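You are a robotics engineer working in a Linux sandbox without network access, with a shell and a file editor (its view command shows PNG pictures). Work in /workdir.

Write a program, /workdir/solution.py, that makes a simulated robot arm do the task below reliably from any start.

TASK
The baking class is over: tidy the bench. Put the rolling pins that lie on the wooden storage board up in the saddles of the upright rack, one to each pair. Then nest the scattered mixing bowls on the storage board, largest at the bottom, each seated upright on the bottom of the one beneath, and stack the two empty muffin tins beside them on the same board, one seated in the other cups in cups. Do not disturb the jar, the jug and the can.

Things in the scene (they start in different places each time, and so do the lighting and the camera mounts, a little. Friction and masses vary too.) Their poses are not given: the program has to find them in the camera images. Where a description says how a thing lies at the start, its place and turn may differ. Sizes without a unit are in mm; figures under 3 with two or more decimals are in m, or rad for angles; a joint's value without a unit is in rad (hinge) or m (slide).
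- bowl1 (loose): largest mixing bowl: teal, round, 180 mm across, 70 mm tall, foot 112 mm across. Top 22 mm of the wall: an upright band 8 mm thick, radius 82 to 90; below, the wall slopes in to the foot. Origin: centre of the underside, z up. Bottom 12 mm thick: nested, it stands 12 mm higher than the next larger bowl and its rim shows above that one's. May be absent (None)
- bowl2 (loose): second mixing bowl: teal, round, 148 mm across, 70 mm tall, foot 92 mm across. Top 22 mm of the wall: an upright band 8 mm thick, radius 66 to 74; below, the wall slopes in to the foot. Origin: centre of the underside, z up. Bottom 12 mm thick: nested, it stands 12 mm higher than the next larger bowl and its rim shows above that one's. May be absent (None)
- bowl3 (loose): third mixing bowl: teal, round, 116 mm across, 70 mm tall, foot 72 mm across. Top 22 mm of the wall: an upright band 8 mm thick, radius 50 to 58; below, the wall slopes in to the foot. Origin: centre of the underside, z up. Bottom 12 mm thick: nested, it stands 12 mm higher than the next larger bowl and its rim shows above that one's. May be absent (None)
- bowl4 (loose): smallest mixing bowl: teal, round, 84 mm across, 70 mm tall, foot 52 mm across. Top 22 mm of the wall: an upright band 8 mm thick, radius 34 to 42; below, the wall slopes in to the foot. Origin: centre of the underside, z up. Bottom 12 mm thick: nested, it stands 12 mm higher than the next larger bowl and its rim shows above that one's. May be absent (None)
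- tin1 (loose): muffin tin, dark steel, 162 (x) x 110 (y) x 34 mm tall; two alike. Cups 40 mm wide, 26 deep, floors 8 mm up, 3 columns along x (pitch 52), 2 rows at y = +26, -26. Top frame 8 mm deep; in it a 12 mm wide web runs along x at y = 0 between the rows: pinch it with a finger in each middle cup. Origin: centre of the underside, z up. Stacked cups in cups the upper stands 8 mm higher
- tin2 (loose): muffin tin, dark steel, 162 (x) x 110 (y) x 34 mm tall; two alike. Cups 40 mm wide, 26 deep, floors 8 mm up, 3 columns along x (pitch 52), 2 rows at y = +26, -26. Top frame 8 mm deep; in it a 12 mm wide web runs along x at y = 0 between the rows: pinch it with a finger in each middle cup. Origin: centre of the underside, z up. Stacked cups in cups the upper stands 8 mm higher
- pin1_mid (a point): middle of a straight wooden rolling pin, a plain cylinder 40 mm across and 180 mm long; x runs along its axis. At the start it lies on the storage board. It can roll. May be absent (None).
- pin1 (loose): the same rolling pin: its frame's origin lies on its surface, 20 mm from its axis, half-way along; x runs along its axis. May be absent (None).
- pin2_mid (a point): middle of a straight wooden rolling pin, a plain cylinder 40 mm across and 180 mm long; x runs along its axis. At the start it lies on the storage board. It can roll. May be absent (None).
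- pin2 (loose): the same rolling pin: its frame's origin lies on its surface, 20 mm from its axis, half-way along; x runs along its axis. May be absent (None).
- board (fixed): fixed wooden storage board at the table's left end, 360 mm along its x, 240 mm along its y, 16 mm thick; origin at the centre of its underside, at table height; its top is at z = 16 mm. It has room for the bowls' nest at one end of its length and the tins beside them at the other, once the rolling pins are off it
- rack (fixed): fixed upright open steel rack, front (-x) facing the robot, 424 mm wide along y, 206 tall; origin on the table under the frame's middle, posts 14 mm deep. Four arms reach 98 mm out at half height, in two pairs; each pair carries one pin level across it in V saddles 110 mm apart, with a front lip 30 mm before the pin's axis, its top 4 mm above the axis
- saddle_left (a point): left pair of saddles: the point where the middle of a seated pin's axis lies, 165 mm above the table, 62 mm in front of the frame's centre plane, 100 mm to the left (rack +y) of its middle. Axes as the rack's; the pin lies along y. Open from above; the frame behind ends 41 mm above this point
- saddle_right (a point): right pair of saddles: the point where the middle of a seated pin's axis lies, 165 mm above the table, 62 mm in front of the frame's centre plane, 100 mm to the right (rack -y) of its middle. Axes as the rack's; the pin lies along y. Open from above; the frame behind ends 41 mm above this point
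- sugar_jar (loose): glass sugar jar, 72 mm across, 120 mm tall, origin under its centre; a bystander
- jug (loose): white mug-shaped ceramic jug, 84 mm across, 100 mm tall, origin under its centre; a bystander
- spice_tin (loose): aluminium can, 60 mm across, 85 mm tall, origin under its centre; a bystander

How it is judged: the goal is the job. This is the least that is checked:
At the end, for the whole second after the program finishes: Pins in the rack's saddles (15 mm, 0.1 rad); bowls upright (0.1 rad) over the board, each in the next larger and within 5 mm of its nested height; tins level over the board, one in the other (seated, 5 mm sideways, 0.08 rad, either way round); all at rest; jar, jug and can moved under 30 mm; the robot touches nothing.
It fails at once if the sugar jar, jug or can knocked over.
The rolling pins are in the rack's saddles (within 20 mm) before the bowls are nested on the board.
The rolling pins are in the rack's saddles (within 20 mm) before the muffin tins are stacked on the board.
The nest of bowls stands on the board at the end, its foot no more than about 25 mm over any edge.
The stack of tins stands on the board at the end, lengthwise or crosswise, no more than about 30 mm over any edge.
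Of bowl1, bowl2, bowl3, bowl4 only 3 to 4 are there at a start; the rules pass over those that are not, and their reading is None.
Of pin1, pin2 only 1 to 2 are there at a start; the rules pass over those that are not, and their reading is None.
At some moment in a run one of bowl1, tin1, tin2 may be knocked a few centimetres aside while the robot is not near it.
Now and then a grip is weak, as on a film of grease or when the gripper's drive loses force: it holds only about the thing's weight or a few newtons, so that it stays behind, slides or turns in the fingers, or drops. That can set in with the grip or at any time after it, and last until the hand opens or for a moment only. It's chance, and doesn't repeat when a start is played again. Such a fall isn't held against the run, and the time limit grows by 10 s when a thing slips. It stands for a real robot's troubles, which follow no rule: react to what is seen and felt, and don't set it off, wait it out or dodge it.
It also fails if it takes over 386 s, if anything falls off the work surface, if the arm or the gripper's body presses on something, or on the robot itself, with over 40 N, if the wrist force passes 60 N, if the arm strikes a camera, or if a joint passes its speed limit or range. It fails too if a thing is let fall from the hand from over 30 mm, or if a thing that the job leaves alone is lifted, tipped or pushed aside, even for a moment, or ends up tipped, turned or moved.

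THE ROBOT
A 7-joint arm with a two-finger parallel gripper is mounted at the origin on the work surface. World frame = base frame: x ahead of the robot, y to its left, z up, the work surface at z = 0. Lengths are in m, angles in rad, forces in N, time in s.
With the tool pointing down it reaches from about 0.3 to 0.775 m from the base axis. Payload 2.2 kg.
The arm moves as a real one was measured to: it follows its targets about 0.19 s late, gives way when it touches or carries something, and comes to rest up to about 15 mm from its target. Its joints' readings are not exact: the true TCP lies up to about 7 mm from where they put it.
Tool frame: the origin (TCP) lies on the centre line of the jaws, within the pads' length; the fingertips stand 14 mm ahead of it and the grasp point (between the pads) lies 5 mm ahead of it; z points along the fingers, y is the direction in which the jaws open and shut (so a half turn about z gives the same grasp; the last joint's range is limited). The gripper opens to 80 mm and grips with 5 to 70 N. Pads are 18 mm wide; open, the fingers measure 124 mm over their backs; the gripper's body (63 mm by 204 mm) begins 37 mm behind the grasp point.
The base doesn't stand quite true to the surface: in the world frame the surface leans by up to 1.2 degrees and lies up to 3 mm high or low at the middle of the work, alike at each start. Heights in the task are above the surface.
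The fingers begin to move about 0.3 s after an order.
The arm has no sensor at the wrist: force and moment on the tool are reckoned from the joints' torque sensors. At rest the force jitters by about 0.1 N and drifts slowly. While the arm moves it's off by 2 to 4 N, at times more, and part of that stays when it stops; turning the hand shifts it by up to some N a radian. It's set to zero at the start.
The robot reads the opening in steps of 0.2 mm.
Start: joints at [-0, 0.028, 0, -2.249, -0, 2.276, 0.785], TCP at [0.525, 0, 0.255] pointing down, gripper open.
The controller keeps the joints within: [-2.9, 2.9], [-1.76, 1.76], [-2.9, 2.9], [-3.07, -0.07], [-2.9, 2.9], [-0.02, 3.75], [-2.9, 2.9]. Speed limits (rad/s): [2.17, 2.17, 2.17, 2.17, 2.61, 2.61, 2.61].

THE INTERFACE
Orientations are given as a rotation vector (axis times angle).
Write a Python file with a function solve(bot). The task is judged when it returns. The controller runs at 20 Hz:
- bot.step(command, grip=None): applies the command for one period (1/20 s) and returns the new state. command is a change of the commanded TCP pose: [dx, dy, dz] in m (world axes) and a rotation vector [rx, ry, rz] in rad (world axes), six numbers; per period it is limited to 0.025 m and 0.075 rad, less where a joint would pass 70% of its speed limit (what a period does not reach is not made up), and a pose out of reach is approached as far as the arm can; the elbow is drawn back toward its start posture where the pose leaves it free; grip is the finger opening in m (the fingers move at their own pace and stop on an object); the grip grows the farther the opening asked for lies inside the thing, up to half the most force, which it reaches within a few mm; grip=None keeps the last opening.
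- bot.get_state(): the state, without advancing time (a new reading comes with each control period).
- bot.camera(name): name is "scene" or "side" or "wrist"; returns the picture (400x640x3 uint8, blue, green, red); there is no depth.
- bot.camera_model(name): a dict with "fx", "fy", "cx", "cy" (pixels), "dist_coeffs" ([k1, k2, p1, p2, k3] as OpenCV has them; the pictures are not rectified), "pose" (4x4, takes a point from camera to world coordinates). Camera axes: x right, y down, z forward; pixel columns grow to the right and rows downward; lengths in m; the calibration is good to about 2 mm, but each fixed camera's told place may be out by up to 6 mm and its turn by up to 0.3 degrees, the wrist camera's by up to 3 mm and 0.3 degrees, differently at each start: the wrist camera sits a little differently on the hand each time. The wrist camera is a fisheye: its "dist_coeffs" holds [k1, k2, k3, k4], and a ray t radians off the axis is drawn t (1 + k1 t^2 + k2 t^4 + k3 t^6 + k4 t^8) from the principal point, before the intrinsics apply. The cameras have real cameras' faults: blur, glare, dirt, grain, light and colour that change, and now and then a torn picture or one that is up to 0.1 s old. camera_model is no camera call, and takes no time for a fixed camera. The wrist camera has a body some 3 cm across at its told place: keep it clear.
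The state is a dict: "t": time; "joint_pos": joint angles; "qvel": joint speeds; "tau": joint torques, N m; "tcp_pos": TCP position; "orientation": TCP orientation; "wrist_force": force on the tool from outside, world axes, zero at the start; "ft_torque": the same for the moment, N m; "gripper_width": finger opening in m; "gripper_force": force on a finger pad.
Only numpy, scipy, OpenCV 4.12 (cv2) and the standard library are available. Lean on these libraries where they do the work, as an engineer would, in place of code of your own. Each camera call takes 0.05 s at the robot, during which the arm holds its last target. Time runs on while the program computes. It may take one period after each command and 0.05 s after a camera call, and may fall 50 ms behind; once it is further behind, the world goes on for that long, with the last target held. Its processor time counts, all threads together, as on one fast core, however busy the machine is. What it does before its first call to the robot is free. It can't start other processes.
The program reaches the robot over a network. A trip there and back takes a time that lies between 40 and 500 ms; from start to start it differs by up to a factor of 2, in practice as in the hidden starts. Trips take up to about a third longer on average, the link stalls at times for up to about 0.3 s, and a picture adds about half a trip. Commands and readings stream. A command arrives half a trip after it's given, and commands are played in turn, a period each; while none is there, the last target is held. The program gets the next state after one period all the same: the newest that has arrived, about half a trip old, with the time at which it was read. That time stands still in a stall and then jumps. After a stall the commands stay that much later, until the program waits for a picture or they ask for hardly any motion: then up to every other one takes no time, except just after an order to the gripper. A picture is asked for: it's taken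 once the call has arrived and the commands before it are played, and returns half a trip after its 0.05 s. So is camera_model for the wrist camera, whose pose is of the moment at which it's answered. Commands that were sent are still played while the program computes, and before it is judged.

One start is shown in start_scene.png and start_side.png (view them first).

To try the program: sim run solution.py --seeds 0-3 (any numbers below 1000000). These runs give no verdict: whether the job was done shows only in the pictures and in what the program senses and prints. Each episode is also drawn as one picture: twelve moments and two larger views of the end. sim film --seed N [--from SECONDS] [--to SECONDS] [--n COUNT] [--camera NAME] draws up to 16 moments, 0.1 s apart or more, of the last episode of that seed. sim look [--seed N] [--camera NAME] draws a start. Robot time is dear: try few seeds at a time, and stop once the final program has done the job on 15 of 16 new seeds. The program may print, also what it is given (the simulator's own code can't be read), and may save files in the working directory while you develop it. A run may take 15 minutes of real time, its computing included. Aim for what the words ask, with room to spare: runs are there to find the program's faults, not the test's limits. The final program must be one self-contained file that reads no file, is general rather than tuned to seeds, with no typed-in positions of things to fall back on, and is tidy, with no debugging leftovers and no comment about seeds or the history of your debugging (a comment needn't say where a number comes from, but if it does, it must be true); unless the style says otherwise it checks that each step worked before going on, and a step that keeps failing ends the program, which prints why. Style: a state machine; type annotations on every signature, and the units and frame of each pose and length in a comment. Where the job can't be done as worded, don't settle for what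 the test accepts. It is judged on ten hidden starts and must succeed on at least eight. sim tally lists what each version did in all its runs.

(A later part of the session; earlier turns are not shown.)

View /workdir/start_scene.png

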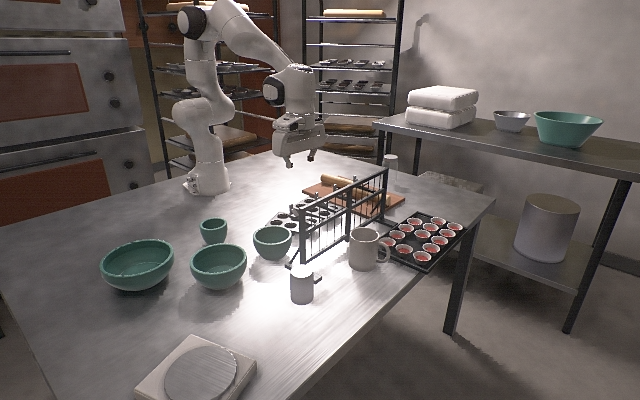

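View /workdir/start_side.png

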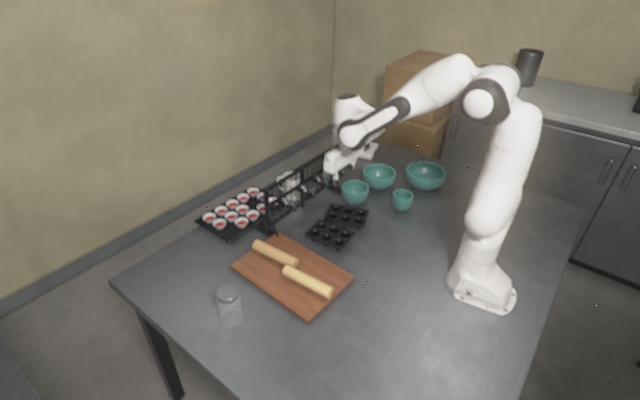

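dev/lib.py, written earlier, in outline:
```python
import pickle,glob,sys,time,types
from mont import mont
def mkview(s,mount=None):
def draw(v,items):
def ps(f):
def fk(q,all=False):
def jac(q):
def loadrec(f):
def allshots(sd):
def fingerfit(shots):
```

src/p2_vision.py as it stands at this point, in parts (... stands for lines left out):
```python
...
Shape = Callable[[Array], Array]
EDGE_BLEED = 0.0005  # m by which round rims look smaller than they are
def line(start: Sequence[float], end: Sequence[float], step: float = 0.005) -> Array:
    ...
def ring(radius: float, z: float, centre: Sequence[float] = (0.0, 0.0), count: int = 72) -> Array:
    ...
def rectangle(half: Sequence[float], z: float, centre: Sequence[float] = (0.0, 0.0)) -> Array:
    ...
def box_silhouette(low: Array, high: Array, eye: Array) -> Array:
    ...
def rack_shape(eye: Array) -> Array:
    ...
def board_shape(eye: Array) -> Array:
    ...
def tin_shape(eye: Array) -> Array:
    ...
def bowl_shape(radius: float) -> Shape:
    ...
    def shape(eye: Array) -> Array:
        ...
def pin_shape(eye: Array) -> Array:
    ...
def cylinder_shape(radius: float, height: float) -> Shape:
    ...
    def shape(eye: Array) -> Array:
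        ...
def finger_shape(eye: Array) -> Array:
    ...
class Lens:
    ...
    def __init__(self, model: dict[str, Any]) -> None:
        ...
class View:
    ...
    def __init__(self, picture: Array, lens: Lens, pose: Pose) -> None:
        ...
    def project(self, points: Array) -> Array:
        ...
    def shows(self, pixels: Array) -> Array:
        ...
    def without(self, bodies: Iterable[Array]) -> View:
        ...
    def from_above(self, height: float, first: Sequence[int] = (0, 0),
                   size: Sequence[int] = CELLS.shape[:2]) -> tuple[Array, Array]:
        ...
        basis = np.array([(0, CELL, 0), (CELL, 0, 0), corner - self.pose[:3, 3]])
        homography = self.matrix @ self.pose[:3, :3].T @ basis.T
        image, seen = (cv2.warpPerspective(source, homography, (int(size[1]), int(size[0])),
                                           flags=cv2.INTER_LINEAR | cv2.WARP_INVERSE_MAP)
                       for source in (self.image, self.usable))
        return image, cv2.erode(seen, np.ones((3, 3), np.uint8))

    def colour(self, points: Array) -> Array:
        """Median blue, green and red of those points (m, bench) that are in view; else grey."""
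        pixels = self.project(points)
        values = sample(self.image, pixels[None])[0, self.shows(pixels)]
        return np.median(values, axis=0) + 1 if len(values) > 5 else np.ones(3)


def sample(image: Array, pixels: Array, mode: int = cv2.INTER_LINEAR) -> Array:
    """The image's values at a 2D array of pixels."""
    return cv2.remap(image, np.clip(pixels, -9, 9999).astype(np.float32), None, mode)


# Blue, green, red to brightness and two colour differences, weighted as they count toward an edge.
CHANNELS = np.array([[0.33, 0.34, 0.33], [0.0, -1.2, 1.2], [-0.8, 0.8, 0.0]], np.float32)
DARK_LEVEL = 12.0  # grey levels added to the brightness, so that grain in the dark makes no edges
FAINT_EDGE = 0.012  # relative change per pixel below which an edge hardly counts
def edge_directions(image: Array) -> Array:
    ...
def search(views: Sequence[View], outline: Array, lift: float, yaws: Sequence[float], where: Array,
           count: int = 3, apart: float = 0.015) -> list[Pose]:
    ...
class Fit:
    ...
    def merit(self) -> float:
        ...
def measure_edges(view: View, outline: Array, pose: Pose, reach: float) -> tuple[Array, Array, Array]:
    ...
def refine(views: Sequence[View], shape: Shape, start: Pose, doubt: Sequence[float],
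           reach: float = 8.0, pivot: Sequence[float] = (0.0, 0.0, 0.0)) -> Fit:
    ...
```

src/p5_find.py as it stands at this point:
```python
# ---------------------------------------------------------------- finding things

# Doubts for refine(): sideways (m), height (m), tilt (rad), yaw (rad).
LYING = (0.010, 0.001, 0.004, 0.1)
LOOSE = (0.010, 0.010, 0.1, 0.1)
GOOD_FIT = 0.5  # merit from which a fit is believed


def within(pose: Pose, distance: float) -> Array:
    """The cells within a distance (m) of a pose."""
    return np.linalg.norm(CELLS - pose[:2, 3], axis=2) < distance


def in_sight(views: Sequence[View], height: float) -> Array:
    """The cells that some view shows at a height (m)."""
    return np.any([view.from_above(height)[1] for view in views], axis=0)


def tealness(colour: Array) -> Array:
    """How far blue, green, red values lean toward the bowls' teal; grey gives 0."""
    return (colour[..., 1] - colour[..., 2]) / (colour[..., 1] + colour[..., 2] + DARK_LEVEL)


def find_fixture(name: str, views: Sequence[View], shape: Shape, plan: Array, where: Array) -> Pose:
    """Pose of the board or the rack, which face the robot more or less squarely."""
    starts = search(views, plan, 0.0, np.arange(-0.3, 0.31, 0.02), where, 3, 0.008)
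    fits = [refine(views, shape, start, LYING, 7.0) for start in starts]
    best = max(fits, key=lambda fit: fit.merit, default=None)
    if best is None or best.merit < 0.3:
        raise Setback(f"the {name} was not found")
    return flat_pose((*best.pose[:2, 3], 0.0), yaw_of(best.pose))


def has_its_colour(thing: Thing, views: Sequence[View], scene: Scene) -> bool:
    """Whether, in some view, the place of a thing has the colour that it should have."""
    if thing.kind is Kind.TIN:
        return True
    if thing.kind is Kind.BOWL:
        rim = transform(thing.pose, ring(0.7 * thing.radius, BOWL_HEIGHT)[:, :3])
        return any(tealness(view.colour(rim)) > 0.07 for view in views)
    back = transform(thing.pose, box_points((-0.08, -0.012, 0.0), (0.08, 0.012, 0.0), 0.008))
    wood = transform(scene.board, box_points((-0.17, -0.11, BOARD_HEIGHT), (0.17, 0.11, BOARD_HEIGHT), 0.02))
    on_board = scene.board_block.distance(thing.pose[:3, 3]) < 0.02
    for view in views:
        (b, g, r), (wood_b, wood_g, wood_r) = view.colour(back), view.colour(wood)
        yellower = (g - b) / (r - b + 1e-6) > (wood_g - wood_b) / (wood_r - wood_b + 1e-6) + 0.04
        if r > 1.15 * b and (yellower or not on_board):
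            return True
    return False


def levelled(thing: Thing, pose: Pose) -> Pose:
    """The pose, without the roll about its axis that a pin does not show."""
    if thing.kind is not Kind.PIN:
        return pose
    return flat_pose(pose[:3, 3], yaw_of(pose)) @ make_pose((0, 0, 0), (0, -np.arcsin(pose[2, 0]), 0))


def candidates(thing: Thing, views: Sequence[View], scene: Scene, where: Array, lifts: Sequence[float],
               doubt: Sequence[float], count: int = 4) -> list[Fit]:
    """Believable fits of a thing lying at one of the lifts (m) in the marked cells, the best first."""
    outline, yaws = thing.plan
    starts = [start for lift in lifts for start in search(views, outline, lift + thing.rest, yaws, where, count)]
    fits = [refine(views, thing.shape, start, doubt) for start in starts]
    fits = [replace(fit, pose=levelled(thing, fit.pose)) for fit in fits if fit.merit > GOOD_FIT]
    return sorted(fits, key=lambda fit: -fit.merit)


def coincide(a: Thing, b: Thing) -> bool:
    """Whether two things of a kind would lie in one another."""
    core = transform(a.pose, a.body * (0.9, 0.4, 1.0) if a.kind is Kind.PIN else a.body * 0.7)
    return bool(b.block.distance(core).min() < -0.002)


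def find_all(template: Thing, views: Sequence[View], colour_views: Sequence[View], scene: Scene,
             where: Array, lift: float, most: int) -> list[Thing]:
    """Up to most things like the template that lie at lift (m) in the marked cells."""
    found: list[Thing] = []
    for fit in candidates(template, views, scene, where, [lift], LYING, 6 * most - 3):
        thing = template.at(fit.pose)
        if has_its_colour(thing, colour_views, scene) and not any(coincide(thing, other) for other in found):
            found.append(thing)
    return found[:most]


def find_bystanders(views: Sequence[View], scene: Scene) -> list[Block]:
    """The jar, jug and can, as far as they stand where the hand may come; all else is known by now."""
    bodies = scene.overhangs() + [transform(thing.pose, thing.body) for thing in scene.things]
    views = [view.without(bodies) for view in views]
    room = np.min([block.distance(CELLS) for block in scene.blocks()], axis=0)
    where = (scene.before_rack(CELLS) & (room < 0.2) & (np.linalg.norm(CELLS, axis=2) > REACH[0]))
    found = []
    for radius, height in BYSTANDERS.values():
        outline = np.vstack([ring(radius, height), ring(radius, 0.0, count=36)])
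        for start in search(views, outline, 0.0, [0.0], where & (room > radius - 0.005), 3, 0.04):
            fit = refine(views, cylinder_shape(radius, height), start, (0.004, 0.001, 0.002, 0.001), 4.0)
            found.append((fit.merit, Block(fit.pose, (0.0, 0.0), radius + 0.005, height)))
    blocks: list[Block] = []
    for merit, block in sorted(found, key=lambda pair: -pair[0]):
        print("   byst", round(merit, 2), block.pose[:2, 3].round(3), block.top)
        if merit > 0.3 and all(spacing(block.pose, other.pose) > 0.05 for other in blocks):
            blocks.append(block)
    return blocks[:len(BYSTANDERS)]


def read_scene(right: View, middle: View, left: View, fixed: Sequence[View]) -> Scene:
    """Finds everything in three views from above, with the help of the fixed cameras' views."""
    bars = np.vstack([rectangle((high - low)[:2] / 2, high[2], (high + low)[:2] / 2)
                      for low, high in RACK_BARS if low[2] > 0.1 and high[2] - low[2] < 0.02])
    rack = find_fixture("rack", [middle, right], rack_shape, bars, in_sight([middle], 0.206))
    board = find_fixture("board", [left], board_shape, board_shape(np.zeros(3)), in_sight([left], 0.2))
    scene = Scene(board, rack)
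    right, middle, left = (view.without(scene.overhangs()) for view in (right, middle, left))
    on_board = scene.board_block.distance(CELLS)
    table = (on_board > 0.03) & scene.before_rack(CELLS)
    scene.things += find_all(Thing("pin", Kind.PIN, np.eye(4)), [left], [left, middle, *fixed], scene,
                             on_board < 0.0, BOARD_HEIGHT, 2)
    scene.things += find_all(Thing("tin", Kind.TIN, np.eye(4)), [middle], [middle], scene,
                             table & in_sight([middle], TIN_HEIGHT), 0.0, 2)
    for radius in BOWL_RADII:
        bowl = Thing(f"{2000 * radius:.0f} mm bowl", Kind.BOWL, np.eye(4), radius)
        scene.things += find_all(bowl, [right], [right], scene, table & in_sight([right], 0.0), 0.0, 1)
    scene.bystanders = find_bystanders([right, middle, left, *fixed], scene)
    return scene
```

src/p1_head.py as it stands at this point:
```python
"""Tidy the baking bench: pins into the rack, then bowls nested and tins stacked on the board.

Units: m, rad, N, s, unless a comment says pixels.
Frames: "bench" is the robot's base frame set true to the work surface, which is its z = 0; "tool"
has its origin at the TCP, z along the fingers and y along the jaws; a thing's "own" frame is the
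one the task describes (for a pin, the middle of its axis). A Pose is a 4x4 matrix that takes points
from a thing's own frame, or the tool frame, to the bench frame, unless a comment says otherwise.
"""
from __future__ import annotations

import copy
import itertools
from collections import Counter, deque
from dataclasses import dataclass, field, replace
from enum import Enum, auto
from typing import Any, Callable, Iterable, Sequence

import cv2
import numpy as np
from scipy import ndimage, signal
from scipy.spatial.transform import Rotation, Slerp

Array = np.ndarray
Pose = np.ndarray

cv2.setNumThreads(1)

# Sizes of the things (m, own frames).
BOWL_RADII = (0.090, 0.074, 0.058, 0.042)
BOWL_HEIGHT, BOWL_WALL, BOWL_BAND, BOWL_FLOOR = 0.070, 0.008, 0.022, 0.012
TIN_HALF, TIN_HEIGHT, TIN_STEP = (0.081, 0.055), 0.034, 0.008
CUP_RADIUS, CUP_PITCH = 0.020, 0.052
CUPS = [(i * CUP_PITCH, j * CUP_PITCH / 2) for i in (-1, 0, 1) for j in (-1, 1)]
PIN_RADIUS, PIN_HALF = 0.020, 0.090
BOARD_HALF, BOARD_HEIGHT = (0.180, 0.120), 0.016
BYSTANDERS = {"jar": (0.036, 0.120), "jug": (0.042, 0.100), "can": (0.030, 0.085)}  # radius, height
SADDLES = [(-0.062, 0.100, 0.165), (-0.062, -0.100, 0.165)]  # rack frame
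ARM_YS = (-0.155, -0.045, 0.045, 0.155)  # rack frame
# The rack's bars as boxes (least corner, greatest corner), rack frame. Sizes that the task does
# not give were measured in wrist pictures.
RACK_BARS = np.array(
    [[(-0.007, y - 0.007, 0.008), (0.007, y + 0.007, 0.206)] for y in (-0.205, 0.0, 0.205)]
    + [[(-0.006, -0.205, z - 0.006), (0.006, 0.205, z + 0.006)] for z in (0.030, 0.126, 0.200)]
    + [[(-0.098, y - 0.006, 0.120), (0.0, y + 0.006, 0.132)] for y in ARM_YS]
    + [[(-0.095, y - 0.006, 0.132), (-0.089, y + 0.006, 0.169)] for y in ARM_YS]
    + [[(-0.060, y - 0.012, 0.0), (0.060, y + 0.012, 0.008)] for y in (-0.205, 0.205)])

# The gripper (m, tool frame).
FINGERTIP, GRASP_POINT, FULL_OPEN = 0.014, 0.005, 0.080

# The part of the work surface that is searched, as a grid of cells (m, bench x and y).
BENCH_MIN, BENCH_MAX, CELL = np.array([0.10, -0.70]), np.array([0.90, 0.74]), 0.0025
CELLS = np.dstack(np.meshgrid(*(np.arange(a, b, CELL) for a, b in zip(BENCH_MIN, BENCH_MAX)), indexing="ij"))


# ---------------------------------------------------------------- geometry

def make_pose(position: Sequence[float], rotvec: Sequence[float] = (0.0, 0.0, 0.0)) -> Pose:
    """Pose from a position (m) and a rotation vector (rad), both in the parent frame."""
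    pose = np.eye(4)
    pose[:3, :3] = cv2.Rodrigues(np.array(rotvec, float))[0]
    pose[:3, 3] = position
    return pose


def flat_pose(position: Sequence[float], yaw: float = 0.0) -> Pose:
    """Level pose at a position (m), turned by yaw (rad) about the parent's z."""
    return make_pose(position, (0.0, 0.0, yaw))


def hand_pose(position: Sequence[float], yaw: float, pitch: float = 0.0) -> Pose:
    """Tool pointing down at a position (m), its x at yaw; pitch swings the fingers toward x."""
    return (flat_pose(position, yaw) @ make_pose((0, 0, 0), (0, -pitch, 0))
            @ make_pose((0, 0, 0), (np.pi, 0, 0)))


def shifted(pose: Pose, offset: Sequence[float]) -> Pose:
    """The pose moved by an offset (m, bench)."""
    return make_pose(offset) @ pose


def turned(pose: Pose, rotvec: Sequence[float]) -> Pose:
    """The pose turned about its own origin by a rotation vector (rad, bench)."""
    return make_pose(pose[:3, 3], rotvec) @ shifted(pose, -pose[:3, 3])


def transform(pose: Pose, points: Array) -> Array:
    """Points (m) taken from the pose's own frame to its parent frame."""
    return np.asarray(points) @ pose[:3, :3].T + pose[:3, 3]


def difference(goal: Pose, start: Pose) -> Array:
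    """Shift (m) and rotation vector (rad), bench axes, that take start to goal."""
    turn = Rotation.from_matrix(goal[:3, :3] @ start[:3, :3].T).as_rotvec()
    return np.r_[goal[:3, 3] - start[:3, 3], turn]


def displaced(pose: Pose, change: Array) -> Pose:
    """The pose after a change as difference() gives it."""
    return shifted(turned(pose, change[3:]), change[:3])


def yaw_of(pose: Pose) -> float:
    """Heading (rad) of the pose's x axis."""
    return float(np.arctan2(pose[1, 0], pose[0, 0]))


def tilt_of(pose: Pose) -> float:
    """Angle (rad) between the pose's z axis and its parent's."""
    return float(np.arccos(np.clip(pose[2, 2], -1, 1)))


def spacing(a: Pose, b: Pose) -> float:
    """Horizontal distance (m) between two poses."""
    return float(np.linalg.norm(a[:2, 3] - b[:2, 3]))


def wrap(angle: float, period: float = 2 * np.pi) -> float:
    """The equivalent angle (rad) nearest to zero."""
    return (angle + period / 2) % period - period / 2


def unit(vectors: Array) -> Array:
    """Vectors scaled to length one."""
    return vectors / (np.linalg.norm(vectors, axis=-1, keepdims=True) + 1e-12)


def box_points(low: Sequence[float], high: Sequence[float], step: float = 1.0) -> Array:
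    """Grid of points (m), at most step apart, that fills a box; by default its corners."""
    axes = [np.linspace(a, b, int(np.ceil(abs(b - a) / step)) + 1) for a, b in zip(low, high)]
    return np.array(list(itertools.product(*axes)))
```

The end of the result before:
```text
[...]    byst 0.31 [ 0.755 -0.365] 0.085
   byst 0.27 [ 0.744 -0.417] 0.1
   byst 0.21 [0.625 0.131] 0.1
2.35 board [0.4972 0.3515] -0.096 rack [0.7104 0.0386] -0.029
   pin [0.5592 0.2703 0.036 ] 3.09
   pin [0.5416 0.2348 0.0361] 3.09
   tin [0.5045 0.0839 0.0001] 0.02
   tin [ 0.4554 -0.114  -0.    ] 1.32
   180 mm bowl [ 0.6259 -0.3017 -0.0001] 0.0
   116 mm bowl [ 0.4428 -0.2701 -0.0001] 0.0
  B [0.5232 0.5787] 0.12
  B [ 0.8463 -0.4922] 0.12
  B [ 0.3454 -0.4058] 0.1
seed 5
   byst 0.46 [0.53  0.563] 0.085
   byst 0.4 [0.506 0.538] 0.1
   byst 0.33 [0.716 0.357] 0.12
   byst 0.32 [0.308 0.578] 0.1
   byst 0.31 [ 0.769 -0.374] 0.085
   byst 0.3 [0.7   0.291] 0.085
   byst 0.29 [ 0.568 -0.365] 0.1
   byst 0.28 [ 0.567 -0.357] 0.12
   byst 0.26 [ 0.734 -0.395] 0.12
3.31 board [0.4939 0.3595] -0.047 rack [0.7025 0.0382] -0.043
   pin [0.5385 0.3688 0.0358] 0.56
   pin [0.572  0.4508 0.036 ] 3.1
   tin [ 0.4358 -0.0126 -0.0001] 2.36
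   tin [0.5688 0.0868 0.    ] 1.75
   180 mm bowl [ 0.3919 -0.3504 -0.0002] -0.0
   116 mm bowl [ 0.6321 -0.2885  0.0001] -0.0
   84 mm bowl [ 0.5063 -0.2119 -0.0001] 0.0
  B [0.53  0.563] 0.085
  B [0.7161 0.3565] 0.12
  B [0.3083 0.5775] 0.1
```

```bash
cd /workdir; python3 - <<'E'
s=open('src/p2_vision.py').read()
a=s.index('    def colour(');b=s.index('def sample(')
s=s[:a]+'''    def colours(self, points: Array) -> Array:
        """Blue, green and red of those points (m, bench) that are in view."""
        pixels = self.project(points)
        return sample(self.image, pixels[None])[0, self.shows(pixels)]


'''+s[b:]
open('src/p2_vision.py','w').write(s)
s=open('src/p5_find.py').read()
a=s.index('def has_its_colour(');b=s.index('def levelled(')
s=s[:a]+'''def yellowness(colour: Array) -> Array:
    """Hue of warm blue, green, red values, from 0 (red) to 1 (yellow); 0 for other colours."""
    blue, green, red = colour.T
    return np.where(red > 1.2 * blue + 2, (green - blue) / np.maximum(red - blue, 1), 0.0)


def has_its_colour(thing: Thing, view: View, scene: Scene) -> bool:
    """Whether the place of a thing has the colour that it should have."""
    if thing.kind is Kind.TIN:
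        return True
    if thing.kind is Kind.BOWL:
        inside = view.colours(transform(thing.pose, ring(0.7 * thing.radius, BOWL_HEIGHT)[:, :3]))
        return len(inside) > 20 and np.median(tealness(inside)) > 0.07
    back = view.colours(transform(thing.pose, box_points((-0.08, -0.012, 0.0), (0.08, 0.012, 0.0), 0.008)))
    wood = view.colours(transform(scene.board, box_points((-0.17, -0.11, BOARD_HEIGHT),
                                                          (0.17, 0.11, BOARD_HEIGHT), 0.02)))
    near_board = scene.board_block.distance(thing.pose[:3, 3]) < 0.02 and len(wood) > 20
    least = np.median(yellowness(wood)) + 0.03 if near_board else 0.2
    return len(back) > 40 and np.mean(yellowness(back) > least) > 0.65


'''+s[b:]
a=s.index('def find_all(')
s=s[:a]+'''def find_all(template: Thing, views: Sequence[View], scene: Scene, where: Array, lift: float,
             most: int) -> list[Thing]:
    """Up to most things like the template that lie at lift (m) in the marked cells."""
    found: list[Thing] = []
    for fit in candidates(template, views, scene, where, [lift], LYING, 5 * most - 2):
        thing = template.at(fit.pose)
        coloured = any(has_its_colour(thing, view, scene) for view in views)
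        print("   cand", thing.name, fit.pose[:2, 3].round(3), round(fit.merit, 2), coloured)
        if coloured and not any(coincide(thing, other) for other in found):
            found.append(thing)
    return found[:most]


def find_bystanders(views: Sequence[View], scene: Scene) -> list[Block]:
    """The jar, jug and can, as far as they stand where the hand may come; all else is known by now."""
    bodies = scene.overhangs() + [transform(thing.pose, thing.body) for thing in scene.things]
    views = [view.without(bodies) for view in views]
    room = np.min([block.distance(CELLS) for block in scene.blocks()], axis=0)
    where = scene.before_rack(CELLS) & (room < 0.15) & (np.linalg.norm(CELLS, axis=2) > REACH[0])
    found = []
    for radius, height in BYSTANDERS.values():
        outline = np.vstack([ring(radius, height), ring(radius, 0.0, count=36)])
        for start in search(views, outline, 0.0, [0.0], where & (room > radius), 4, 0.02):
            fit = refine(views, cylinder_shape(radius, height), start, (0.004, 0.001, 0.002, 0.001), 4.0)
            found.append((fit.merit, fit.pose))
    # They look too much alike to be told apart for sure, so each counts as the widest and tallest.
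    radius, height = np.max(list(BYSTANDERS.values()), axis=0)
    blocks: list[Block] = []
    for merit, pose in sorted(found, key=lambda pair: -pair[0]):
        if all(spacing(pose, other.pose) > 2 * radius for other in blocks):
            if merit > 0.33: print("   byst", round(merit, 2), pose[:2, 3].round(3))
            if merit > 0.4:
                blocks.append(Block(pose, (0.0, 0.0), radius, height))
    return blocks[:len(BYSTANDERS)]


def read_scene(right: Sequence[View], middle: Sequence[View], left: Sequence[View],
               fixed: Sequence[View]) -> Scene:
    """Finds everything in views from above the bench's thirds, each list with its farthest view last."""
    bars = np.vstack([rectangle((high - low)[:2] / 2, high[2], (high + low)[:2] / 2)
                      for low, high in RACK_BARS if low[2] > 0.1 and high[2] - low[2] < 0.02])
    rack = find_fixture("rack", [middle[-1], right[-1]], rack_shape, bars, in_sight(middle[-1:], 0.206))
    board = find_fixture("board", left, board_shape, board_shape(np.zeros(3)), in_sight(left, 0.2))
    scene = Scene(board, rack)
    right, middle, left = ([view.without(scene.overhangs()) for view in views] for views in (right, middle, left))
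    off_board = scene.board_block.distance(CELLS)
    table = (off_board > 0.03) & scene.before_rack(CELLS)
    scene.things += find_all(Thing("pin", Kind.PIN, np.eye(4)), left, scene, off_board < 0, BOARD_HEIGHT, 2)
    scene.things += find_all(Thing("tin", Kind.TIN, np.eye(4)), middle, scene,
                             table & in_sight(middle[:1], TIN_HEIGHT), 0.0, 2)
    for radius in BOWL_RADII:
        bowl = Thing(f"{2000 * radius:.0f} mm bowl", Kind.BOWL, np.eye(4), radius)
        scene.things += find_all(bowl, right, scene, table & in_sight(right, 0.0), 0.0, 1)
    scene.bystanders = find_bystanders([right[-1], *left, *fixed], scene)
    return scene


'''
open('src/p5_find.py','w').write(s)
E
cat > src/p6_plan.py <<'E'
# ---------------------------------------------------------------- grips and places

@dataclass
class Grip:
    """A way to take hold of a thing."""
    tool: Pose
    opening: float  # m, of the fingers on the way in and out
    thickness: float  # m, of what the fingers close on
    depth: float  # m that the fingertips reach below the thing's top
    handicap: float = 0.0  # cost of choosing it over the best of its kind


def pin_grips(pin: Thing) -> list[Grip]:
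    """Grips across a pin, at or near its middle, upright or rolled about its axis."""
    return [Grip(pin.pose @ make_pose((along, 0, 0), (roll, 0, 0)) @ hand_pose((0, 0, GRASP_POINT), yaw),
                 opening, 2 * PIN_RADIUS, PIN_RADIUS + 0.009, 25 * abs(along) + abs(roll) + 10 * (0.066 - opening))
            for along, roll, yaw, opening in itertools.product(
                (0.0, -0.014, 0.014, -0.028, 0.028), (0.0, -0.25, 0.25), (0.0, np.pi), (0.066, 0.052))]


def bowl_grips(bowl: Thing, depth: float) -> list[Grip]:
    """Grips all round a bowl's rim, the fingertips depth (m) below it and the bowl toward tool y."""
    rim = (0.0, bowl.radius - BOWL_WALL / 2, BOWL_HEIGHT - depth + FINGERTIP)
    return [Grip(bowl.pose @ flat_pose((0, 0, 0), yaw) @ hand_pose(rim, 0.0), 0.030, BOWL_WALL, depth)
            for yaw in np.arange(0, 2 * np.pi, np.pi / 12)]


def tin_grips(tin: Thing, central: bool) -> list[Grip]:
    """Pinches of a tin's middle web, or else of the other webs between two cups, upright or leaning."""
    depth, half = 0.014, CUP_PITCH / 2
    webs = [(0.0, 0.0, 0.0)] if central else [(x, 0.0, 0.0) for x in (-CUP_PITCH, CUP_PITCH)] + [
        (x, y, np.pi / 2) for x in (-half, half) for y in (-half, half)]
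    return [Grip(tin.pose @ hand_pose((x, y, TIN_HEIGHT - depth + 0.004), yaw + flip, pitch)
                 @ make_pose((0, 0, 0.004 - FINGERTIP)), 0.035, CUP_PITCH - 2 * CUP_RADIUS, depth, 3 * abs(pitch))
            for (x, y, yaw), flip, pitch in itertools.product(webs, (0.0, np.pi), (0.0, -0.2, 0.2, -0.35, 0.35))]


def cheapest(options: Sequence[Any], cost: Callable[[Any], float]) -> tuple[Any, float]:
    """The option of least cost and that cost; None if every cost is infinite."""
    costs = [cost(option) for option in options]
    least = min(costs, default=np.inf)
    return (options[costs.index(least)] if np.isfinite(least) else None), least


def viewpoint(thing: Thing, yaw: float, scene: Scene) -> Pose:
    """Tool pose at a yaw (rad) from which the wrist camera sees all of a thing, clear of the rack."""
    distance = 0.20 if thing.kind is not Kind.BOWL else 0.18
    outward = unit(thing.top * (1, 1, 0))
    radius = np.hypot(*thing.top[:2])
    upright = hand_pose((0, 0, distance), yaw) @ make_pose((0.012, 0, 0))
    least = np.clip((radius - np.clip(radius, 0.36, 0.64)) / distance, -0.4, 0.4)
    for lean in np.arange(least, 0.46, 0.05):
        tool = make_pose(thing.top, lean * np.cross(outward, (0, 0, 1))) @ upright
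        x, y, _ = transform(np.linalg.inv(scene.rack) @ tool, (0.086, 0.0, -0.079))  # the camera, rack frame
        if x < -0.12 or abs(y) > 0.26 or thing.top[2] > 0.14:
            break
    return tool


E
cat > src/p7_task.py <<'E'
# ---------------------------------------------------------------- the job

class State(Enum):
    SURVEY = auto()  # find everything
    CHOOSE = auto()  # take on the next thing
    LOCATE = auto()  # measure it from close by and choose a grip
    GRASP = auto()  # take hold of it and lift it
    CARRY = auto()  # bring it above its place
    PLACE = auto()  # set it down and let go
    VERIFY = auto()  # see that it is where it belongs
    INSPECT = auto()  # look over the finished work
    RECOVER = auto()  # empty the hand and back off after a setback
    DONE = auto()
    FAILED = auto()


# Tool poses from which the wrist camera looks over the bench's thirds, in the order of the tour.
OVERVIEWS = (("middle", hand_pose((0.47, 0.02, 0.40), 0.0, 0.15)), ("right", hand_pose((0.43, -0.33, 0.43), 0.0, 0.18)),
             ("right", hand_pose((0.50, -0.30, 0.42), 0.0, 0.45)), ("middle", hand_pose((0.52, 0.05, 0.42), 0.0, 0.45)),
             ("left", hand_pose((0.45, 0.29, 0.44), 0.0, 0.30)), ("left", hand_pose((0.45, 0.42, 0.43), 0.0, 0.42)))
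MOST_SETBACKS = 4  # per thing; one more ends the program
NEST_X, STACK_X = 0.095, -0.113  # m, board frame, whose x points away from the robot
RACK_LEAN = 0.35  # rad by which the hand leans away from the rack's frame


class Tidier:
    """The state machine. Each state's method does its step, checks it and names the next state."""

    scene: Scene
    thing: Thing  # the one being dealt with
    grip: Grip
    held: Pose  # the thing's pose in the tool frame
    target: Pose  # where the thing is to lie
    release: Pose  # the tool pose that puts it there

    def __init__(self, bot: Any) -> None:
        self.bot, self.arm = bot, Arm(bot)
        models = {name: bot.camera_model(name) for name in ("wrist", "scene", "side")}
        self.lenses = {name: Lens(model) for name, model in models.items()}
        self.fixed_poses = {name: BASE @ models[name]["pose"] for name in ("scene", "side")}
        state = bot.get_state()
        # The wrist camera's pose in the tool frame.
        self.mount = np.linalg.inv(make_pose(state["tcp_pos"], state["orientation"])) @ models["wrist"]["pose"]
        self.setbacks: Counter[Thing | None] = Counter()
        self.subject: Thing | None = None  # what a setback is counted against
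        self.aside = False  # whether the thing is only being moved to where it can be gripped well

    def run(self) -> None:
        """Steps through the states until the job is done or a step has failed too often."""
        steps = {State.SURVEY: self.survey, State.CHOOSE: self.choose, State.LOCATE: self.locate,
                 State.GRASP: self.grasp, State.CARRY: self.carry, State.PLACE: self.place,
                 State.VERIFY: self.verify, State.INSPECT: self.inspect, State.RECOVER: self.recover}
        state = State.SURVEY
        while state in steps:
            try:
                state = steps[state]()
            except Setback as setback:
                self.arm.watch = None
                self.setbacks[self.subject] += 1
                self.say(f"{state.name} failed: {setback}")
                if self.setbacks[self.subject] > MOST_SETBACKS:
                    state = State.FAILED
                elif state is not State.SURVEY:
                    state = State.RECOVER
        self.say("the bench is tidy" if state is State.DONE else "giving up, as that step keeps failing")

    def say(self, message: str) -> None:
        """Prints a line of the log."""
        print(f"{self.arm.time:5.1f} s  {message}")

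    # ---- seeing

    def picture(self) -> Array:
        """A wrist picture, taken once the arm has come to rest."""
        self.arm.wait(0.3)
        for _ in range(40):
            if self.arm.still:
                break
            self.arm.step(trimming=0.0)
        picture = self.bot.camera("wrist")
        self.arm.read(self.bot.get_state())
        return picture

    def wrist_view(self, picture: Array, tool: Pose) -> View:
        """The view of a wrist picture taken at a tool pose, less what the fingers hide."""
        view = View(picture, self.lenses["wrist"], tool @ self.mount)
        return view.without(transform(tool, finger) for finger in finger_points(self.arm.width, 0.002))

    def look(self) -> View:
        """What the wrist camera sees now."""
        return self.wrist_view(self.picture(), self.arm.pose)

    def measure(self, thing: Thing, view: View, where: Array, lifts: Sequence[float]) -> Pose | None:
        """Pose of a thing that lies about one of the lifts (m) high in the marked cells, if it is seen."""
        view = view if min(lifts) > 0.1 else view.without(self.scene.overhangs())
        others = [other for other in self.scene.all_of(thing.kind) if other is not thing
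                  and other.radius == thing.radius and not (other.done and thing.kind is Kind.TIN)]
        for fit in candidates(thing, [view], self.scene, where, lifts, LOOSE):
            seen = thing.at(fit.pose)
            expected = spacing(fit.pose, thing.pose) < 0.012
            mistaken = any(coincide(seen, other) for other in others)
            if expected or (has_its_colour(seen, view, self.scene) and not mistaken):
                dbg(self, "measure", thing, fit, view)
                level = flat_pose((*fit.pose[:2, 3], self.scene.support(fit.pose) + thing.rest), yaw_of(fit.pose))
                if abs(level[2, 3] - fit.pose[2, 3]) < (0.010 if thing.kind is Kind.PIN else 0.004) and tilt_of(fit.pose) < 0.06:
                    return levelled(thing, refine([view], thing.shape, level, LYING, 4.0).pose)
                return fit.pose
        dbg(self, "unseen", thing, None, view)
        return None

    def examine(self, thing: Thing, yaw: float) -> bool:
        """Goes to look at a thing from close by, the hand at a yaw (rad); tells whether it was there."""
        self.travel(viewpoint(thing, yaw, self.scene))
        lifts = {round(thing.pose[2, 3] - thing.rest, 2)}
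        for _ in range(2):
            pose = self.measure(thing, self.look(), within(thing.pose, 0.09), list(lifts))
            if pose is not None:
                thing.pose = pose
                return True
            lifts.add(self.scene.support(thing.pose))
        return False

    def hunt(self, thing: Thing) -> None:
        """Looks over the bench, nearest part first, for a thing that is not where it was."""
        for _, tool in sorted(OVERVIEWS, key=lambda entry: spacing(entry[1], thing.pose)):
            self.travel(tool)
            view = self.look()
            where = in_sight([view], 0.03) & self.scene.before_rack(CELLS)
            pose = self.measure(thing, view, where, (0.005, 0.025))
            if pose is not None:
                thing.pose = pose
                return
        raise Setback(f"the {thing.name} is nowhere to be seen lying as it can be gripped")

    def check_hold(self) -> View:
        """Measures how the thing sits in the hand and checks that it still sits well."""
        view = self.look()
        if self.thing.kind is not Kind.PIN:
            expected = self.arm.pose @ self.held
            pivot = transform(np.linalg.inv(self.held), (0, 0, GRASP_POINT))
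            fit = refine([view], self.thing.shape, expected, (0.002, 0.003, 0.08, 0.04), 16.0, pivot)
            change = difference(fit.pose @ make_pose(pivot), expected @ make_pose(pivot))
            dbg(self, "hold", self.thing, fit, view, (change.reshape(2, 3) @ self.arm.pose[:3, :3]).ravel())
            if fit.quality > 0.3:
                self.held = np.linalg.inv(self.arm.pose) @ fit.pose
        return view

    # ---- moving

    def load_points(self) -> Array:
        """Points (m, tool frame) that span the hand and the thing in it."""
        return np.vstack([hand_points(self.grip.thickness), transform(self.held, self.thing.body)])

    def travel(self, goal: Pose) -> None:
        """Moves the empty hand to a tool pose, over whatever is in the way."""
        start = self.arm.goal
        if size_of(difference(goal, start)) > 0.002:
            stops = route(start, goal, hand_points(FULL_OPEN), self.scene.blocks(), min(start[2, 3], goal[2, 3]), 0.025)
            self.arm.move(*stops, goal, speed=0.28)

    def watch_grip(self, width: float) -> None:
        """Raises a Setback if the fingers, which held the thing at width (m), have lost it."""
        if self.arm.width < 0.5 * width:
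            raise Setback(f"the {self.thing.name} slipped out of the hand")

    # ---- deciding

    def beneath(self, thing: Thing) -> list[Thing]:
        """The things of its kind that are already in place, the lowest first."""
        return sorted((other for other in self.scene.all_of(thing.kind) if other.done and other is not thing),
                      key=lambda other: other.pose[2, 3])

    def best_grip(self, thing: Thing, grips: Sequence[Grip]) -> tuple[Grip | None, float]:
        """The handiest of the grips on a thing, and its cost."""
        blocks = [block for block in self.scene.blocks(thing)
                  if block.top > thing.top[2] - 0.02 and block.distance(thing.top) < 0.25]
        points = {opening: hand_points(opening) for opening in {grip.opening for grip in grips}}
        return cheapest(grips, lambda grip: grip.handicap + awkwardness(grip.tool, points[grip.opening], blocks)
                        + 0.15 * abs(wrist_angle(grip.tool) + 0.5))

    def choose_grip(self) -> None:
        """Sets the grip on the thing; a tin whose middle web is out of reach is first moved aside."""
        thing = self.thing
        if thing.kind is Kind.PIN:
            grips = pin_grips(thing)
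        elif thing.kind is Kind.BOWL:
            # In a nest only the top BOWL_FLOOR of the wall is free for the outer finger.
            grips = bowl_grips(thing, BOWL_FLOOR - 0.001 if self.beneath(thing) else BOWL_BAND - 0.004)
        else:
            grips = tin_grips(thing, central=True)
        grip, cost = self.best_grip(thing, grips)
        self.aside = thing.kind is Kind.TIN and cost > 3.5
        if self.aside:
            grip, cost = self.best_grip(thing, tin_grips(thing, central=False))
        if grip is None:
            raise Setback(f"there is no room to grip the {thing.name}")
        dbg(self, "grip", thing, None, None, np.r_[to_coordinates(grip.tool), cost / 1000, self.aside / 1000])
        self.grip = grip

    def free_spots(self) -> list[tuple[Pose, float]]:
        """Level poses on the bare surface near the thing, the roomiest first, each with its cost."""
        thing, blocks = self.thing, self.scene.blocks(self.thing)
        here = self.arm.goal @ self.held
        spots = []
        for offset in box_points((-0.21, -0.3, 0), (0.15, 0.3, 0), 0.03):
            pose = flat_pose((*(here[:2, 3] + offset[:2]), thing.rest), yaw_of(here))
            if 0.38 < np.hypot(*pose[:2, 3]) < 0.66 and self.scene.before_rack(pose[:3, 3]):
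                body = transform(pose, thing.body[::3])
                room = min(block.distance(body).min() for block in blocks)
                if room > 0.012:
                    spots.append((pose, 8 * np.linalg.norm(offset) + 40 * max(0.0, 0.07 - room)))
        return sorted(spots, key=lambda spot: spot[1])[:12]

    def places(self) -> list[tuple[Pose, float]]:
        """Poses at which the thing may be set down, each with the cost of choosing it."""
        thing, scene, below = self.thing, self.scene, self.beneath(self.thing)
        if self.aside:
            return self.free_spots()
        if thing.kind is Kind.PIN:
            saddles = [scene.rack @ make_pose(saddle, (0, RACK_LEAN * -1, 0)) for saddle in SADDLES]
            free = [saddle for saddle in saddles if all(spacing(saddle, pin.pose) > 0.1 for pin in below)]
            roll = np.arctan2(self.held[2, 1], -self.held[2, 2])
            return [(free[0] @ flat_pose((0, 0, 0), yaw) @ make_pose((0, 0, 0), (-roll, 0, 0)), 0.0)
                    for yaw in (np.pi / 2, -np.pi / 2)]
        if thing.kind is Kind.BOWL:
            centre = (transform(below[-1].pose, (0, 0, BOWL_FLOOR)) if below
                      else transform(scene.board, (NEST_X, 0.005, BOARD_HEIGHT)))
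            centre[2] = BOARD_HEIGHT + len(below) * BOWL_FLOOR
            return [(flat_pose(centre, yaw), 0.0) for yaw in np.arange(0, 2 * np.pi, np.pi / 12)]
        if below:
            return [(flat_pose((*below[0].pose[:2, 3], BOARD_HEIGHT + TIN_STEP), yaw_of(below[0].pose) + yaw), 0.0)
                    for yaw in (0.0, np.pi)]
        crosswise = [((STACK_X, y), yaw, 10 * abs(y)) for y in (0.0, -0.03, 0.03) for yaw in (np.pi / 2, -np.pi / 2)]
        lengthwise = [((-0.094, y), yaw, 0.5) for y in (0.0, -0.055, 0.055) for yaw in (0.0, np.pi)]
        return [(scene.board @ flat_pose((*centre, BOARD_HEIGHT), yaw), cost) for centre, yaw, cost in crosswise + lengthwise]

    def choose_place(self) -> None:
        """Sets the thing's target and the tool pose that releases it there."""
        thing, to_tool = self.thing, np.linalg.inv(self.held)
        nested = [] if self.aside or thing.kind is Kind.PIN else self.beneath(thing)
        blocks = [block for block in self.scene.blocks(thing, *nested) if block.top > BOARD_HEIGHT]
        points = hand_points(self.grip.opening) if thing.kind is not Kind.PIN else HAND
        if thing.kind is Kind.TIN:
            points = np.vstack([points, transform(self.held, thing.body[thing.body[:, 2] > 0])])
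        place, cost = cheapest(self.places(), lambda place: (
            place[1] + awkwardness(place[0] @ to_tool, points, blocks)
            + 0.25 * turn_between(place[0] @ to_tool, self.arm.goal)))
        if place is None:
            raise Setback(f"there is no room to set the {thing.name} down")
        self.target, self.release = place[0], place[0] @ to_tool
        dbg(self, "place", thing, None, None, np.r_[to_coordinates(self.release), cost / 1000])

    def fault(self, thing: Thing) -> str:
        """What is wrong with where a thing lies; empty if it is where it belongs."""
        scene = self.scene
        if thing.kind is Kind.PIN:
            local = np.linalg.inv(scene.rack) @ thing.pose
            off = min((local[:3, 3] - saddle for saddle in SADDLES), key=np.linalg.norm)
            seated = np.all(np.abs(off) < (0.007, 0.010, 0.012)) and abs(local[1, 0]) > np.cos(0.07)
            return "" if seated else f"is not seated in the saddles, but {np.round(1000 * off)} mm off"
        below = [other for other in self.beneath(thing) if other.radius >= thing.radius]
        height = BOARD_HEIGHT + len(below) * (BOWL_FLOOR if thing.kind is Kind.BOWL else TIN_STEP)
        if tilt_of(thing.pose) > 0.06 or abs(thing.pose[2, 3] - height) > 0.0045:
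            return f"is tilted by {tilt_of(thing.pose):.2f} rad and lies {1000 * (thing.pose[2, 3] - height):.0f} mm high"
        if not below:
            foot = thing.body[thing.body[:, 2] == 0]
            overhang = scene.board_block.distance(transform(thing.pose, foot)).max()
            return f"stands {1000 * overhang:.0f} mm over the board's edge" if overhang > 0.005 else ""
        off, askew = spacing(thing.pose, below[-1].pose), abs(wrap(yaw_of(thing.pose) - yaw_of(below[-1].pose), np.pi))
        if thing.kind is Kind.TIN and (off > 0.004 or askew > 0.05):
            return f"lies {1000 * off:.0f} mm and {askew:.2f} rad off the tin beneath"
        return "is not in the nest" if off > below[-1].radius - thing.radius + 0.02 * (thing.kind is Kind.TIN) else ""

    # ---- the states

    def survey(self) -> State:
        """Looks over the bench, finds the camera's true place on the hand by the fingers, and finds the things."""
        shots, fixed = [], []
        for part, tool in OVERVIEWS:
            self.arm.move(tool)
            shots.append((part, self.picture(), self.arm.pose))
            if part == "right" and not fixed:
                fixed = [View(self.bot.camera(name), self.lenses[name], pose) for name, pose in self.fixed_poses.items()]
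        fingers = refine([View(picture, self.lenses["wrist"], self.mount) for _, picture, _ in shots[::2]],
                         finger_shape, np.eye(4), (0.003, 0.003, 1e-5, 0.002), 16.0)
        print("fingers", fingers.pose[:3, 3].round(4), fingers.quality)
        if fingers.quality > 0.35:
            self.mount = np.linalg.inv(fingers.pose) @ self.mount
        views = {name: [self.wrist_view(picture, tool) for part, picture, tool in shots if part == name]
                 for name in ("right", "middle", "left")}
        self.scene = read_scene(**views, fixed=fixed)
        pins, bowls, tins = (len(self.scene.all_of(kind)) for kind in Kind)
        found = f"{pins} pins, {bowls} bowls and {tins} tins"
        if pins < 1 or bowls < 3 or tins < 2:
            raise Setback(f"only {found} were found")
        self.say(f"found {found}")
        return State.CHOOSE

    def choose(self) -> State:
        """Takes on the next thing: pins, then bowls from the largest, then tins, the handier first."""
        for kind in Kind:
            waiting = [thing for thing in self.scene.all_of(kind) if not thing.done]
            if kind is not Kind.BOWL and len(waiting) > 1:
                waiting.sort(key=lambda thing: self.best_grip(
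                    thing, pin_grips(thing) if kind is Kind.PIN else tin_grips(thing, central=True))[1])
            if waiting:
                self.thing = self.subject = waiting[0]
                return State.LOCATE
        self.subject = None
        return State.INSPECT

    def locate(self) -> State:
        """Measures the thing with the hand turned as it will grip, until it is found where it was expected."""
        thing = self.thing
        for _ in range(4):
            before = thing.pose
            try:
                self.choose_grip()
                yaw = yaw_of(self.grip.tool)
            except Setback:
                yaw = 0.0
            if not self.examine(thing, yaw):
                self.hunt(thing)
            elif spacing(thing.pose, before) < 0.025:
                self.choose_grip()
                return State.GRASP
        raise Setback(f"the {thing.name} could not be measured")

    def grasp(self) -> State:
        """Goes down into the grip, closes, lifts a little and checks the hold."""
        arm, thing, grip = self.arm, self.thing, self.grip
        arm.opening = grip.opening
        self.travel(shifted(grip.tool, (0, 0, grip.depth + 0.012)))
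        arm.settle(0.003 if thing.kind is Kind.PIN else 0.002)
        if arm.lower(grip.depth + 0.004, 0.03):
            raise Setback(f"the fingers met something above the {thing.name}")
        arm.move(grip.tool, speed=0.03, rounding=0.1)
        arm.settle(0.002 if thing.kind is Kind.PIN else 0.0015)
        arm.set_fingers(0.0)
        dbg(self, "closed", thing, None, None, np.r_[arm.width, arm.squeeze / 1000, difference(arm.pose, grip.tool), arm.force / 1000])
        if abs(arm.width - grip.thickness - 0.001) > 0.005:
            raise Setback(f"the fingers closed to {1000 * arm.width:.0f} mm on the {thing.name}")
        self.held = np.linalg.inv(arm.pose) @ thing.pose
        self.held[1, 3] = (np.linalg.inv(grip.tool) @ thing.pose)[1, 3]  # closing draws the thing in between the jaws
        arm.watch = partial(self.watch_grip, arm.width)
        arm.move(shifted(arm.goal, (0, 0, 0.018)), speed=0.06, rounding=0.3)
        self.check_hold()
        return State.CARRY

    def carry(self) -> State:
        """Brings the thing above its place, as low over the bench as what lies between allows."""
        arm = self.arm
        self.choose_place()
        floor = arm.goal[2, 3] - (arm.goal @ self.held)[2, 3] + self.thing.rest + 0.018
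        stops = route(arm.goal, shifted(self.release, (0, 0, 0.018)), self.load_points(),
                      self.scene.blocks(self.thing), floor, 0.018)
        arm.move(stops[0], speed=0.15, rounding=0.3)
        arm.move(*stops[1:], speed=0.2)
        view = self.check_hold()
        below = self.beneath(self.thing)
        if below and self.thing.kind is Kind.BOWL and not self.aside:
            view = view.without([transform(arm.pose @ self.held, self.thing.body)])
            fit = refine([view], below[0].shape, below[0].pose, LYING, 8.0)
            dbg(self, "nest", below[0], fit, view, difference(fit.pose, below[0].pose))
        return State.PLACE

    def place(self) -> State:
        """Lines the thing up, lowers it until it stands, lets go and backs off."""
        arm, thing = self.arm, self.thing
        self.release = self.target @ np.linalg.inv(self.held)
        stacking = thing.kind is Kind.TIN and bool(self.beneath(thing)) and not self.aside
        above = TIN_HEIGHT - TIN_STEP + 0.004 if stacking else 0.022 if thing.kind is Kind.PIN else 0.014
        arm.move(shifted(self.release, (0, 0, above)), speed=0.1, rounding=0.4)
        arm.settle(0.0012 if stacking else 0.002)
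        touched = arm.lower(above + 0.006, 0.015)
        arm.wait(0.3)
        dbg(self, "down", thing, None, None, np.r_[touched / 1000, difference(arm.pose, self.release), arm.force / 1000, arm.width])
        if arm.pose[2, 3] - self.release[2, 3] > 0.010:
            raise Setback(f"the {thing.name} stuck above its place")
        self.let_go()
        thing.pose = levelled(thing, self.target)
        return State.LOCATE if self.aside else State.VERIFY

    def let_go(self) -> None:
        """Opens the fingers and draws them back out of the thing."""
        arm = self.arm
        arm.watch = None
        arm.set_fingers(self.grip.opening if self.thing.kind is Kind.TIN else self.grip.thickness + 0.015)
        back = -arm.goal[:3, 2] if self.thing.kind is Kind.PIN else np.array([0, 0, 1])
        arm.move(shifted(arm.goal, back * (self.grip.depth + 0.025)), speed=0.08, rounding=0.3)
        arm.opening = FULL_OPEN

    def verify(self) -> State:
        """Looks at the thing in its place."""
        thing = self.thing
        if not self.examine(thing, yaw_of(self.arm.goal)):
            raise Setback(f"the {thing.name} is not seen in its place")
        if fault := self.fault(thing):
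            raise Setback(f"the {thing.name} {fault}")
        thing.done = True
        self.say(f"the {thing.name} is in place")
        return State.CHOOSE

    def inspect(self) -> State:
        """Looks over the finished work."""
        self.travel(OVERVIEWS[4][1])
        self.look()
        return State.DONE

    def recover(self) -> State:
        """Sets down what the hand still holds, and backs off."""
        arm = self.arm
        arm.wait(0.4)
        if arm.opening == 0.0:
            if arm.width > 0.004:
                arm.lower(arm.goal[2, 3] - FINGERTIP, 0.03)
            if hasattr(self, "held"):
                here = arm.pose @ self.held
                self.thing.pose = flat_pose((*here[:2, 3], self.scene.support(here) + self.thing.rest), yaw_of(here))
            self.let_go()
        else:
            arm.move(shifted(arm.goal, (0, 0, 0.04)), speed=0.1)
            arm.opening = FULL_OPEN
        return State.CHOOSE


def solve(bot: Any) -> None:
    """Does the job."""
    Tidier(bot).run()
E
sed -i 's/^from typing import/from functools import partial\nfrom typing import/' src/p1_head.py
cat > dev/full.py <<'E'
import traceback
NOTES=[]
def dbg(self,tag,thing,fit,view,extra=None):
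    msg=f'   {self.arm.time:.1f} {tag} {thing.name[:6]}'
    if fit is not None:
        p=fit.pose;msg+=f' ({p[0,3]*1e3:.1f},{p[1,3]*1e3:.1f},{p[2,3]*1e3:.1f}) yaw {yaw_of(p):.3f} tilt {tilt_of(p):.3f} q {fit.quality:.2f} s {fit.seen:.2f}'
    if extra is not None: msg+=' ['+' '.join(f'{x*1e3:.1f}' for x in extra)+']'
    print(msg)
    if view is not None: NOTES.append(dict(t=self.arm.time,tag=tag,kind=thing.kind.name,radius=thing.radius,pose=None if fit is None else fit.pose,start=thing.pose,shot=len(self.bot.shots)-1,cam=view.pose,tool=self.arm.pose,usable=np.packbits(view.usable)))
def solve(bot):
    bot=Rec(bot);t=Tidier(bot);bot.arm=t.arm
    try: t.run()
    except Exception: print(traceback.format_exc())
    finally: bot.save(dict(notes=NOTES,mount=t.mount,board=t.scene.board if hasattr(t,'scene') else None,rack=t.scene.rack if hasattr(t,'scene') else None))
E
cat > dev/l.py <<'E'
from lib import *
# check pin release geometry
pin=Thing('pin',Kind.PIN,flat_pose((.5,.35,.036),.3));rack=flat_pose((.71,.04,0))
for g in pin_grips(pin)[:12:2]:
    held=np.linalg.inv(g.tool)@pin.pose
    roll = np.arctan2(held[2, 1], -held[2, 2])
    for yaw in(np.pi/2,-np.pi/2):
        T=rack@make_pose(SADDLES[0],(0,-RACK_LEAN,0))@flat_pose((0,0,0),yaw)@make_pose((0,0,0),(-roll,0,0))@np.linalg.inv(held)
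        print(round(roll,2),T[:3,2],T[:3,3],to_coordinates(T)[3:])
b=Thing('b',Kind.BOWL,flat_pose((.5,-.3,0)),.09)
g=bowl_grips(b,.018)[6];print(g.tool,np.linalg.inv(g.tool)@b.pose)
print(viewpoint(Thing('t',Kind.TIN,flat_pose((.6,0,0))),0,Scene(np.eye(4),rack)),len(HAND))
E
python3 dev/l.py
```

```text
-0.0 [ 0.3429 -0.     -0.9394] [0.6463 0.14   0.1697] [-0.     -0.35    1.5708]
-0.0 [ 0.3429  0.     -0.9394] [0.6463 0.14   0.1697] [ 0.     -0.35   -1.5708]
0.0 [ 0.3429  0.     -0.9394] [0.6463 0.14   0.1697] [ 0.     -0.35   -1.5708]
0.0 [ 0.3429 -0.     -0.9394] [0.6463 0.14   0.1697] [-0.     -0.35    1.5708]
-0.25 [ 0.3429 -0.     -0.9394] [0.6463 0.14   0.1697] [-0.     -0.35    1.5708]
-0.25 [ 0.3429  0.     -0.9394] [0.6463 0.14   0.1697] [ 0.     -0.35   -1.5708]
-0.25 [ 0.3429 -0.     -0.9394] [0.6463 0.14   0.1697] [-0.     -0.35   -1.5708]
-0.25 [ 0.3429  0.     -0.9394] [0.6463 0.14   0.1697] [ 0.     -0.35    1.5708]
0.25 [ 0.3429  0.     -0.9394] [0.6463 0.14   0.1697] [ 0.     -0.35    1.5708]
0.25 [ 0.3429 -0.     -0.9394] [0.6463 0.14   0.1697] [-0.     -0.35   -1.5708]
0.25 [ 0.3429  0.     -0.9394] [0.6463 0.14   0.1697] [ 0.     -0.35   -1.5708]
0.25 [ 0.3429 -0.     -0.9394] [0.6463 0.14   0.1697] [-0.     -0.35    1.5708]
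[[ 0.     1.     0.     0.414]
 [ 1.    -0.    -0.    -0.3  ]
 [ 0.     0.    -1.     0.066]
 [ 0.     0.     0.     1.   ]] [[ 0.     1.     0.     0.   ]
 [ 1.    -0.     0.     0.086]
 [ 0.    -0.    -1.     0.066]
 [ 0.     0.     0.     1.   ]]
[[ 0.9211 -0.      0.3894  0.5332]
 [ 0.     -1.     -0.      0.    ]
 [ 0.3894  0.     -0.9211  0.2229]
 [ 0.      0.      0.      1.    ]] 316
```

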